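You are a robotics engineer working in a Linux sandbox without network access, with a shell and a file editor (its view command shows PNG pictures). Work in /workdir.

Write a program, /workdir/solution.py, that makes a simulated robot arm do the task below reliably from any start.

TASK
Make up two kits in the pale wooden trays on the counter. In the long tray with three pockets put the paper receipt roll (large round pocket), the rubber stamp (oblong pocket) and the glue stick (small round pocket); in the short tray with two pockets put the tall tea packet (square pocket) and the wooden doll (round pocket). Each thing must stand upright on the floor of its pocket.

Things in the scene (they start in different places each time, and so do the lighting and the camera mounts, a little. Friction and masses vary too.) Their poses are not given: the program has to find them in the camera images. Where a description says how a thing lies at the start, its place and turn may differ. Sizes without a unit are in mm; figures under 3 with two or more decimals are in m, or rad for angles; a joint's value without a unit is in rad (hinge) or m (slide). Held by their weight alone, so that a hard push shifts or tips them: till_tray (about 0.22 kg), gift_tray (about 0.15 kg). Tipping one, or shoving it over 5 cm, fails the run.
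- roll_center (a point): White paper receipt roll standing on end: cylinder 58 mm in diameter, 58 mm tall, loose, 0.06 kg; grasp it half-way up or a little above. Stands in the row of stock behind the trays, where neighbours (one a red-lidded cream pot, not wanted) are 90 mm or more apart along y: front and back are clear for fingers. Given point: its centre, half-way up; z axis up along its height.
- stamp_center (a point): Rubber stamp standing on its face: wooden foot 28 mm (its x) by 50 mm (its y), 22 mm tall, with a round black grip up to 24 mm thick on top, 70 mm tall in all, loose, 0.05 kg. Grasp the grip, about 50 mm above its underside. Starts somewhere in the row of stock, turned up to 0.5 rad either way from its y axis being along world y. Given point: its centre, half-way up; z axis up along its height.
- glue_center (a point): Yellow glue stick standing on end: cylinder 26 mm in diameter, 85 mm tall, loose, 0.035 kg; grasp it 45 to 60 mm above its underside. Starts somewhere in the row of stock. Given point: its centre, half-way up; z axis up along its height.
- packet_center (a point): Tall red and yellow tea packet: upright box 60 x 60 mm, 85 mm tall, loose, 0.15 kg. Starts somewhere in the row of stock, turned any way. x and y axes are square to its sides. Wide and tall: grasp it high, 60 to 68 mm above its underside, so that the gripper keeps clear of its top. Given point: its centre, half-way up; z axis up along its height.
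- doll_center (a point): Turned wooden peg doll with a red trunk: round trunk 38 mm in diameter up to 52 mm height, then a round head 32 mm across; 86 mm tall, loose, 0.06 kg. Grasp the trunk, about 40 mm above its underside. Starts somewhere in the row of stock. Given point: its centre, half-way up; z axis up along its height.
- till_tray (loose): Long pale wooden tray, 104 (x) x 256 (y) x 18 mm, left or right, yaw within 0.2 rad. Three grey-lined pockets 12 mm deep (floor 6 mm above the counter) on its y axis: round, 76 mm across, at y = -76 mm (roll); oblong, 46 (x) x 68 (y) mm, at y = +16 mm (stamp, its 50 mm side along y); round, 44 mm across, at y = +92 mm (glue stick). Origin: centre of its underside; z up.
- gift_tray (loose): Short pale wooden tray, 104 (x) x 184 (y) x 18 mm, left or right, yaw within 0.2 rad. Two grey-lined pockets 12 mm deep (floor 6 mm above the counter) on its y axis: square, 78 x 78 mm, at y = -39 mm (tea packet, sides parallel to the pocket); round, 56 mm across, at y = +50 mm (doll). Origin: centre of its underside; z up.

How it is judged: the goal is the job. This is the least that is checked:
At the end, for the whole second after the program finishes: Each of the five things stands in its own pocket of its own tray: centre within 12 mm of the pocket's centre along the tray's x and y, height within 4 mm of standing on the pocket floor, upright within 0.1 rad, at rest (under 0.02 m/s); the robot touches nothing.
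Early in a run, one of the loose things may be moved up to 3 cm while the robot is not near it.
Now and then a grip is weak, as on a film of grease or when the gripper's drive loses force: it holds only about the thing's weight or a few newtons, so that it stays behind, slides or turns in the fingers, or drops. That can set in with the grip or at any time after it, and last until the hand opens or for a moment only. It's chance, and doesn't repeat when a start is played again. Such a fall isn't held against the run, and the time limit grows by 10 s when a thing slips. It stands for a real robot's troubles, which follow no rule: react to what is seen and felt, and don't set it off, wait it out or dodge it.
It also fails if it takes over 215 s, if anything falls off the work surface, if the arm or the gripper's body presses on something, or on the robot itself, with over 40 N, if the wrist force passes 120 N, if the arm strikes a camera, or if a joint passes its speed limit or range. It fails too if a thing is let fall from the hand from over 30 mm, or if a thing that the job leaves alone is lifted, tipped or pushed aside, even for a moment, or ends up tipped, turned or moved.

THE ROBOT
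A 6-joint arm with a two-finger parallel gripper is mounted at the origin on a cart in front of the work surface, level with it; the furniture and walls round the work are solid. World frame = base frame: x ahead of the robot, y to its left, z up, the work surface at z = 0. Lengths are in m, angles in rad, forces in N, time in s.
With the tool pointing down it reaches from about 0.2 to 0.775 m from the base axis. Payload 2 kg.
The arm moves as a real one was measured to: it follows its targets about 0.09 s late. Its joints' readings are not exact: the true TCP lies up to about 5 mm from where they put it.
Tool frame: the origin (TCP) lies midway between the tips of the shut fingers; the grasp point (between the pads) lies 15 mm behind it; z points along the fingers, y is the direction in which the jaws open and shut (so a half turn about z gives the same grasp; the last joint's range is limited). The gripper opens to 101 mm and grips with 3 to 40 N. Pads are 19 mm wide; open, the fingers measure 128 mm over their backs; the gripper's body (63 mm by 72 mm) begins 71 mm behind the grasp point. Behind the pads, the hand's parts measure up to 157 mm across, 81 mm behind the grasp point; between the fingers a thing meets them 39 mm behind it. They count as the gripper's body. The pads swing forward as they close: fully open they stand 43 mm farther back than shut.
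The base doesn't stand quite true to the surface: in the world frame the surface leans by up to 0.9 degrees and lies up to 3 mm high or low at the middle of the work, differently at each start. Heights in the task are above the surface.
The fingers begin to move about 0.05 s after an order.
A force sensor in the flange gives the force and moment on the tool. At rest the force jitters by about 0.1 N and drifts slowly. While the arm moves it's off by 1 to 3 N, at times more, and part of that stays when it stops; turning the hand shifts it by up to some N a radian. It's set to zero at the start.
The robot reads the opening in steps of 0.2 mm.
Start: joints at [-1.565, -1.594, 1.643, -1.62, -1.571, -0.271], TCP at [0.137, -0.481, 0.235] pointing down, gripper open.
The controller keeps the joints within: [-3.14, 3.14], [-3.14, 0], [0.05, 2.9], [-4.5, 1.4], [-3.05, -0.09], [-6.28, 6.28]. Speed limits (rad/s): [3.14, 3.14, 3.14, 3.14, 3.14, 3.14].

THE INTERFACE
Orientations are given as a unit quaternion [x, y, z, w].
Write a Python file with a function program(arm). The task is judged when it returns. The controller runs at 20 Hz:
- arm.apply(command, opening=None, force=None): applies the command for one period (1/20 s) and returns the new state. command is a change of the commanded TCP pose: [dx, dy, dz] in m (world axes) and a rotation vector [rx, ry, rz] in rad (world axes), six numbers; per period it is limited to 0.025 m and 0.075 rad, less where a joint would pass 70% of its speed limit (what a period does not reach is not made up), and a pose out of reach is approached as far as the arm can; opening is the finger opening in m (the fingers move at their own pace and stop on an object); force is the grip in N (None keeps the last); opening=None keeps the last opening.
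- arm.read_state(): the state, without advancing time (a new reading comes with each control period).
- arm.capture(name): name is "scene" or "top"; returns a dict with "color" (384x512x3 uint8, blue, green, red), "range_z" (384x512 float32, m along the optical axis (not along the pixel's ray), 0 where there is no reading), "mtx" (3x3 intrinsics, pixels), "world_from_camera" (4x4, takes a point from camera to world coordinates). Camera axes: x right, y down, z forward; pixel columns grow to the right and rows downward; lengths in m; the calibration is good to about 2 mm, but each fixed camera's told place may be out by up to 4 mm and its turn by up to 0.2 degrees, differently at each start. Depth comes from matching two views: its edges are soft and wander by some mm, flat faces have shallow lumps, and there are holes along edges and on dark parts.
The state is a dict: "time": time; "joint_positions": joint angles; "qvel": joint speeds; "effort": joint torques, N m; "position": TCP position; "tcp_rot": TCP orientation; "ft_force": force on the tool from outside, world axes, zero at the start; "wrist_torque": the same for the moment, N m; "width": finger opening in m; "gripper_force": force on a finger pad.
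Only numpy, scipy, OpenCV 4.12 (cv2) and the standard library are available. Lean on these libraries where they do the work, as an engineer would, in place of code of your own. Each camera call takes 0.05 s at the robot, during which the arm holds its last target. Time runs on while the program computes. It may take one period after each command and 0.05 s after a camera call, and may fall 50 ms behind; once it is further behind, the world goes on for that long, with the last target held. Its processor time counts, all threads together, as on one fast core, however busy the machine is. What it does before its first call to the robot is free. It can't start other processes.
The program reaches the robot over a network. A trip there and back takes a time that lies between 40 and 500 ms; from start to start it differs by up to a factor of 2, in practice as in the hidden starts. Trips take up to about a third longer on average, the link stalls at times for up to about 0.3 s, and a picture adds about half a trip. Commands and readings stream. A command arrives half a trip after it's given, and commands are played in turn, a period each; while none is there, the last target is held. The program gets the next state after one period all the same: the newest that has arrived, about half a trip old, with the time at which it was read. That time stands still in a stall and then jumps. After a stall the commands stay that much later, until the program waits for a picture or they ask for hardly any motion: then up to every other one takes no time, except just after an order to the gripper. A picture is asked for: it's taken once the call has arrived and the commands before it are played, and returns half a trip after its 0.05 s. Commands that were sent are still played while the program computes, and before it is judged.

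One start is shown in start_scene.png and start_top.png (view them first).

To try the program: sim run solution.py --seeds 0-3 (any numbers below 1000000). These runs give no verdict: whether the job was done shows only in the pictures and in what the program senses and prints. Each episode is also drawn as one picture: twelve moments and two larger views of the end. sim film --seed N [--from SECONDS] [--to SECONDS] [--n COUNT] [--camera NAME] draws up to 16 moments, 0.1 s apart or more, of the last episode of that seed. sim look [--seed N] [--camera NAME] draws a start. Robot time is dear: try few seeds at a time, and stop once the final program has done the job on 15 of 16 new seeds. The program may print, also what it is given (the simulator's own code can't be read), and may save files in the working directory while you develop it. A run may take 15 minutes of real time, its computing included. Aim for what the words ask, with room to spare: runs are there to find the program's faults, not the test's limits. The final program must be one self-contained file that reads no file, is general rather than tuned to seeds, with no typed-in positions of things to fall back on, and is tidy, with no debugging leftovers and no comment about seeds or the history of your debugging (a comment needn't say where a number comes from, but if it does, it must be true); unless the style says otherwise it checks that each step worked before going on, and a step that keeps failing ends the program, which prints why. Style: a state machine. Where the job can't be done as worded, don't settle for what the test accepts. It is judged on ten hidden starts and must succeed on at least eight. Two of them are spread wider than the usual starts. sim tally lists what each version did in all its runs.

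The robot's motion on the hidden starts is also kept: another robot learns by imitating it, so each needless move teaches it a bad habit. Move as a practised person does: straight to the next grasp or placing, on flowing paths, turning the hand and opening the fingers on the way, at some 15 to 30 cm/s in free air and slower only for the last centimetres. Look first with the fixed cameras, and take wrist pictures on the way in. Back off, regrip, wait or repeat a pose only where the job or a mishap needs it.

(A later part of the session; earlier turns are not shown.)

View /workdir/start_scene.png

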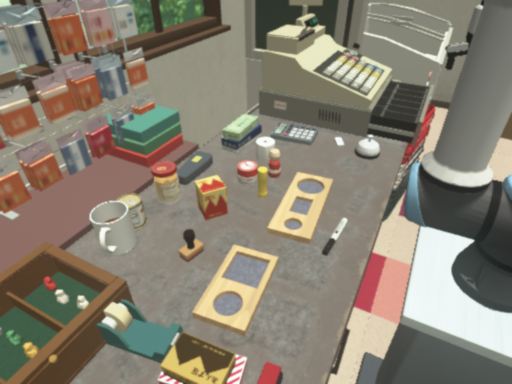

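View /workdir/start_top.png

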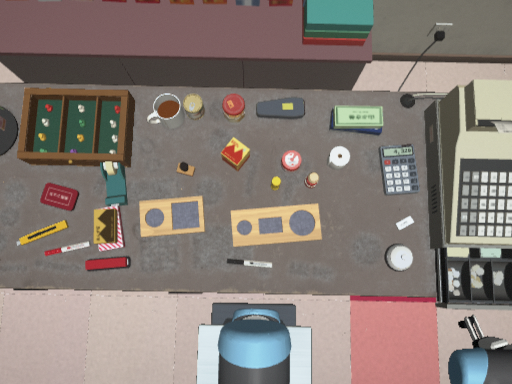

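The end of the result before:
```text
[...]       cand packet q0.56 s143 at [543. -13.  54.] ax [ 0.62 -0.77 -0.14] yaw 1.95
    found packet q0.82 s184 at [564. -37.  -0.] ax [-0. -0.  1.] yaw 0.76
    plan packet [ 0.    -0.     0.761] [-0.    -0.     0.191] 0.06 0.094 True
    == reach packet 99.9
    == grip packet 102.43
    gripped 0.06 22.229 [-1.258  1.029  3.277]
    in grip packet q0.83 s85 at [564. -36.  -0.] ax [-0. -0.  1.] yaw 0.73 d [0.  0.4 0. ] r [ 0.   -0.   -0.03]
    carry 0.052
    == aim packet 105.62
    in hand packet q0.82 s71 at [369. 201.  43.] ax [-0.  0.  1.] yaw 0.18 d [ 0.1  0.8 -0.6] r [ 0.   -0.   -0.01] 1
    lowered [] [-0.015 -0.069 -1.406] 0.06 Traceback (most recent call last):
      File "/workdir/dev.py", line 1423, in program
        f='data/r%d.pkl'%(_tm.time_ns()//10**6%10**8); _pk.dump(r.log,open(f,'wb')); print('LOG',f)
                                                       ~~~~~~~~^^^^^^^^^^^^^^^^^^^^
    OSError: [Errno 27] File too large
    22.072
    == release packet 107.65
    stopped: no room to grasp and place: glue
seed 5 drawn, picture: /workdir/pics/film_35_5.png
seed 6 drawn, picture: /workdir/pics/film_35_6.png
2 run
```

View /workdir/pics/film_35_5.png

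View /workdir/pics/film_35_6.png

```bash
cd /workdir; ls -laS data | head -8; df -h . | tail -1; sim film --seed 5 --from 75 --to 81.5 --n 12
```

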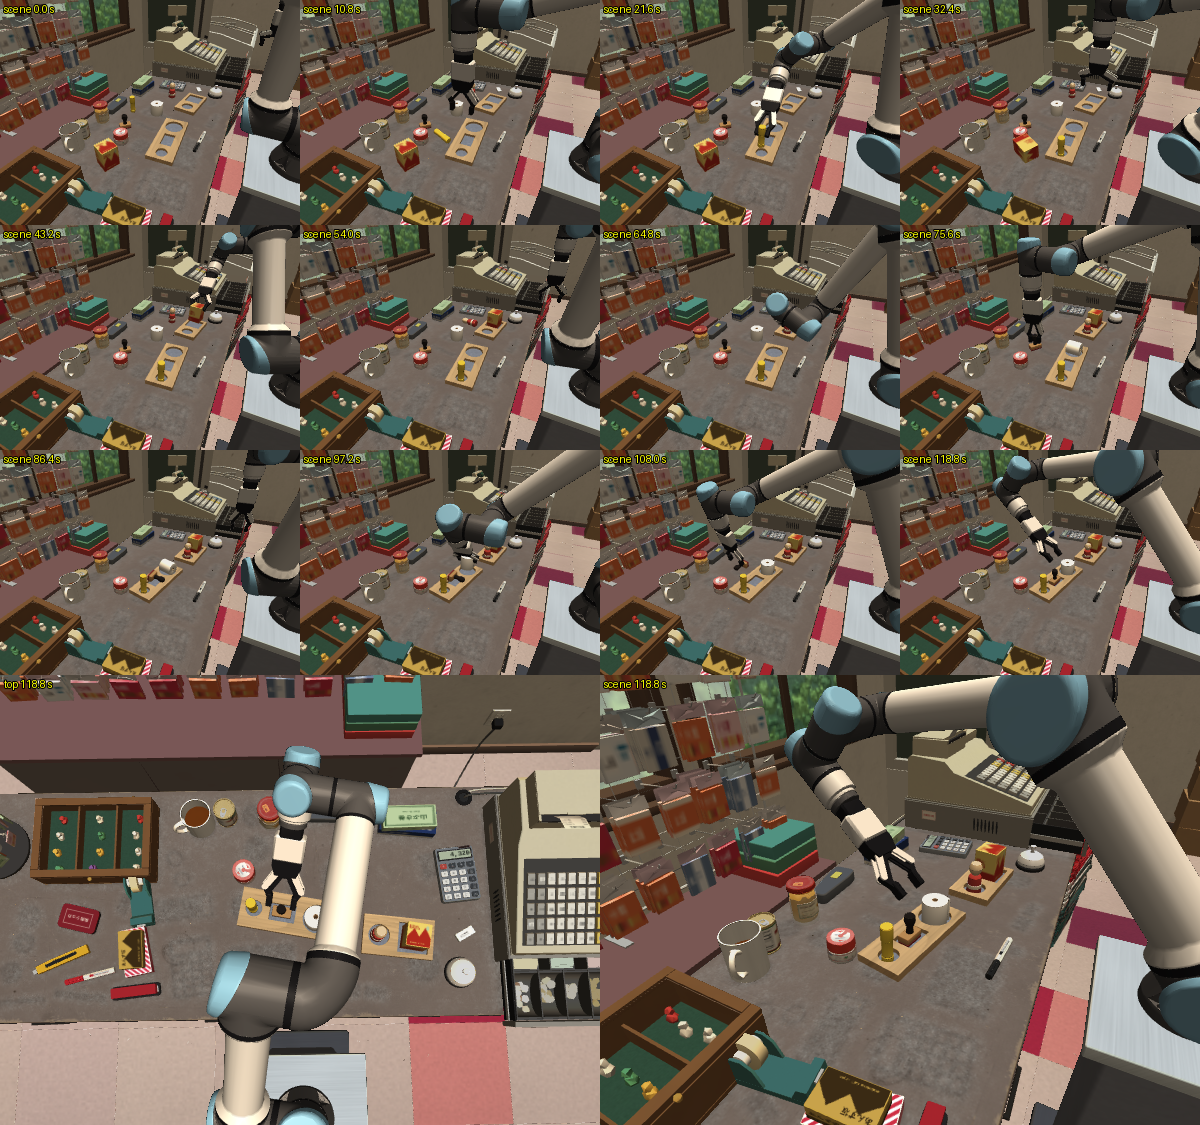

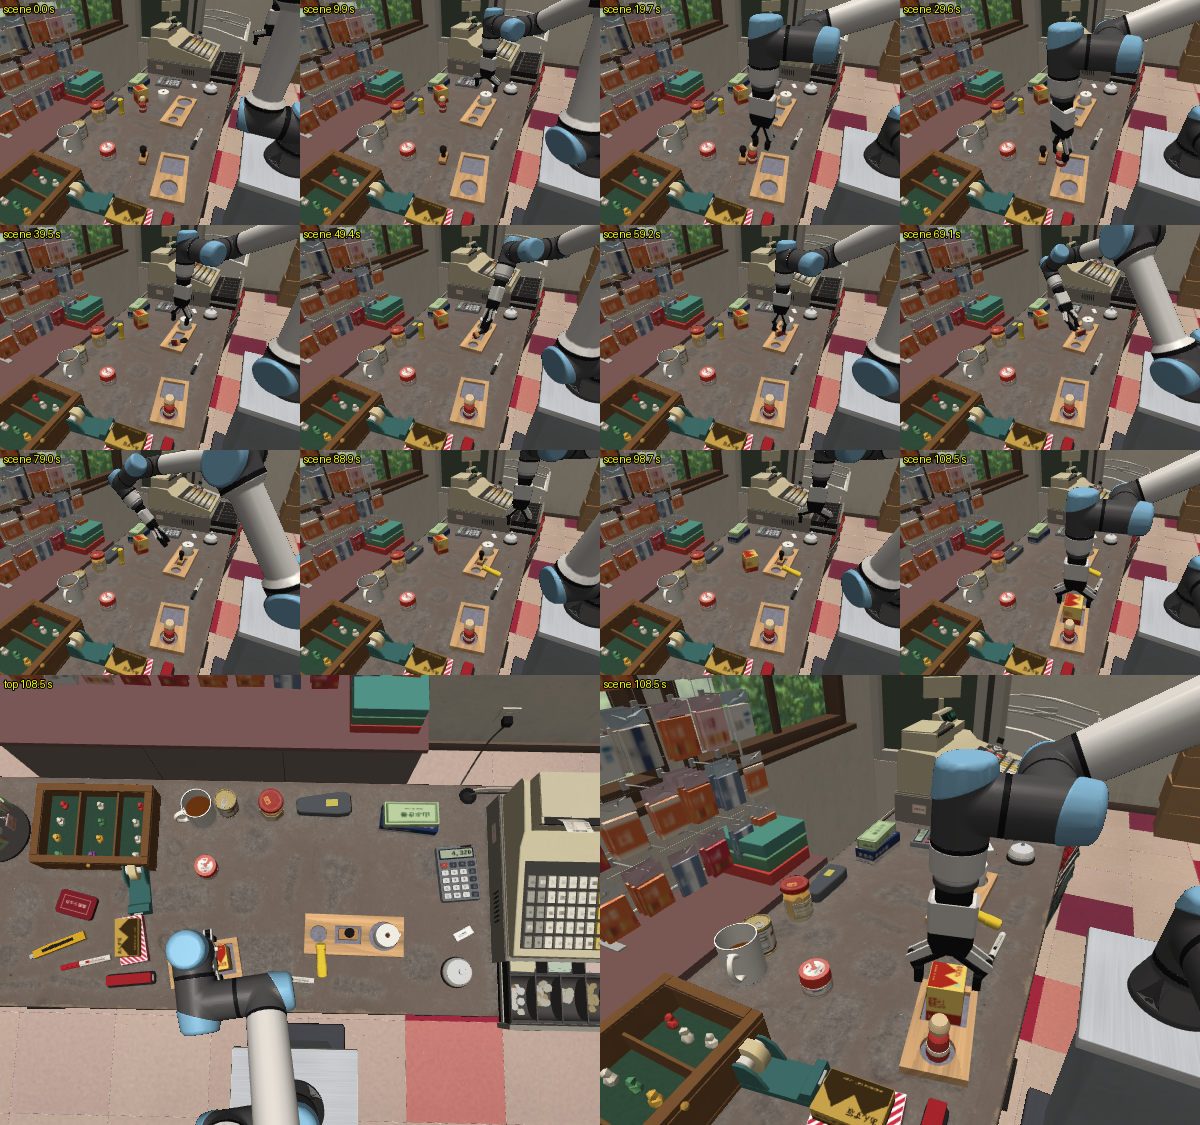

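```text
total 421376
-rw-r--r-- 1 agent agent 67108864 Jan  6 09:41 r28498614.pkl
-rw-r--r-- 1 agent agent 67108864 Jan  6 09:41 r28509964.pkl
-rw-r--r-- 1 agent agent 61239163 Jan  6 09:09 r26572300.pkl
-rw-r--r-- 1 agent agent 59781760 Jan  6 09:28 r27703233.pkl
-rw-r--r-- 1 agent agent 29317316 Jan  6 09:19 r27164850.pkl
-rw-r--r-- 1 agent agent 27902111 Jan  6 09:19 r27141555.pkl
-rw-r--r-- 1 agent agent 27895456 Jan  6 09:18 r27138414.pkl
/dev/vda        252G  2.9G   79G   4% /
picture: /workdir/pics/part_0_5.png
```

View /workdir/pics/part_0_5.png

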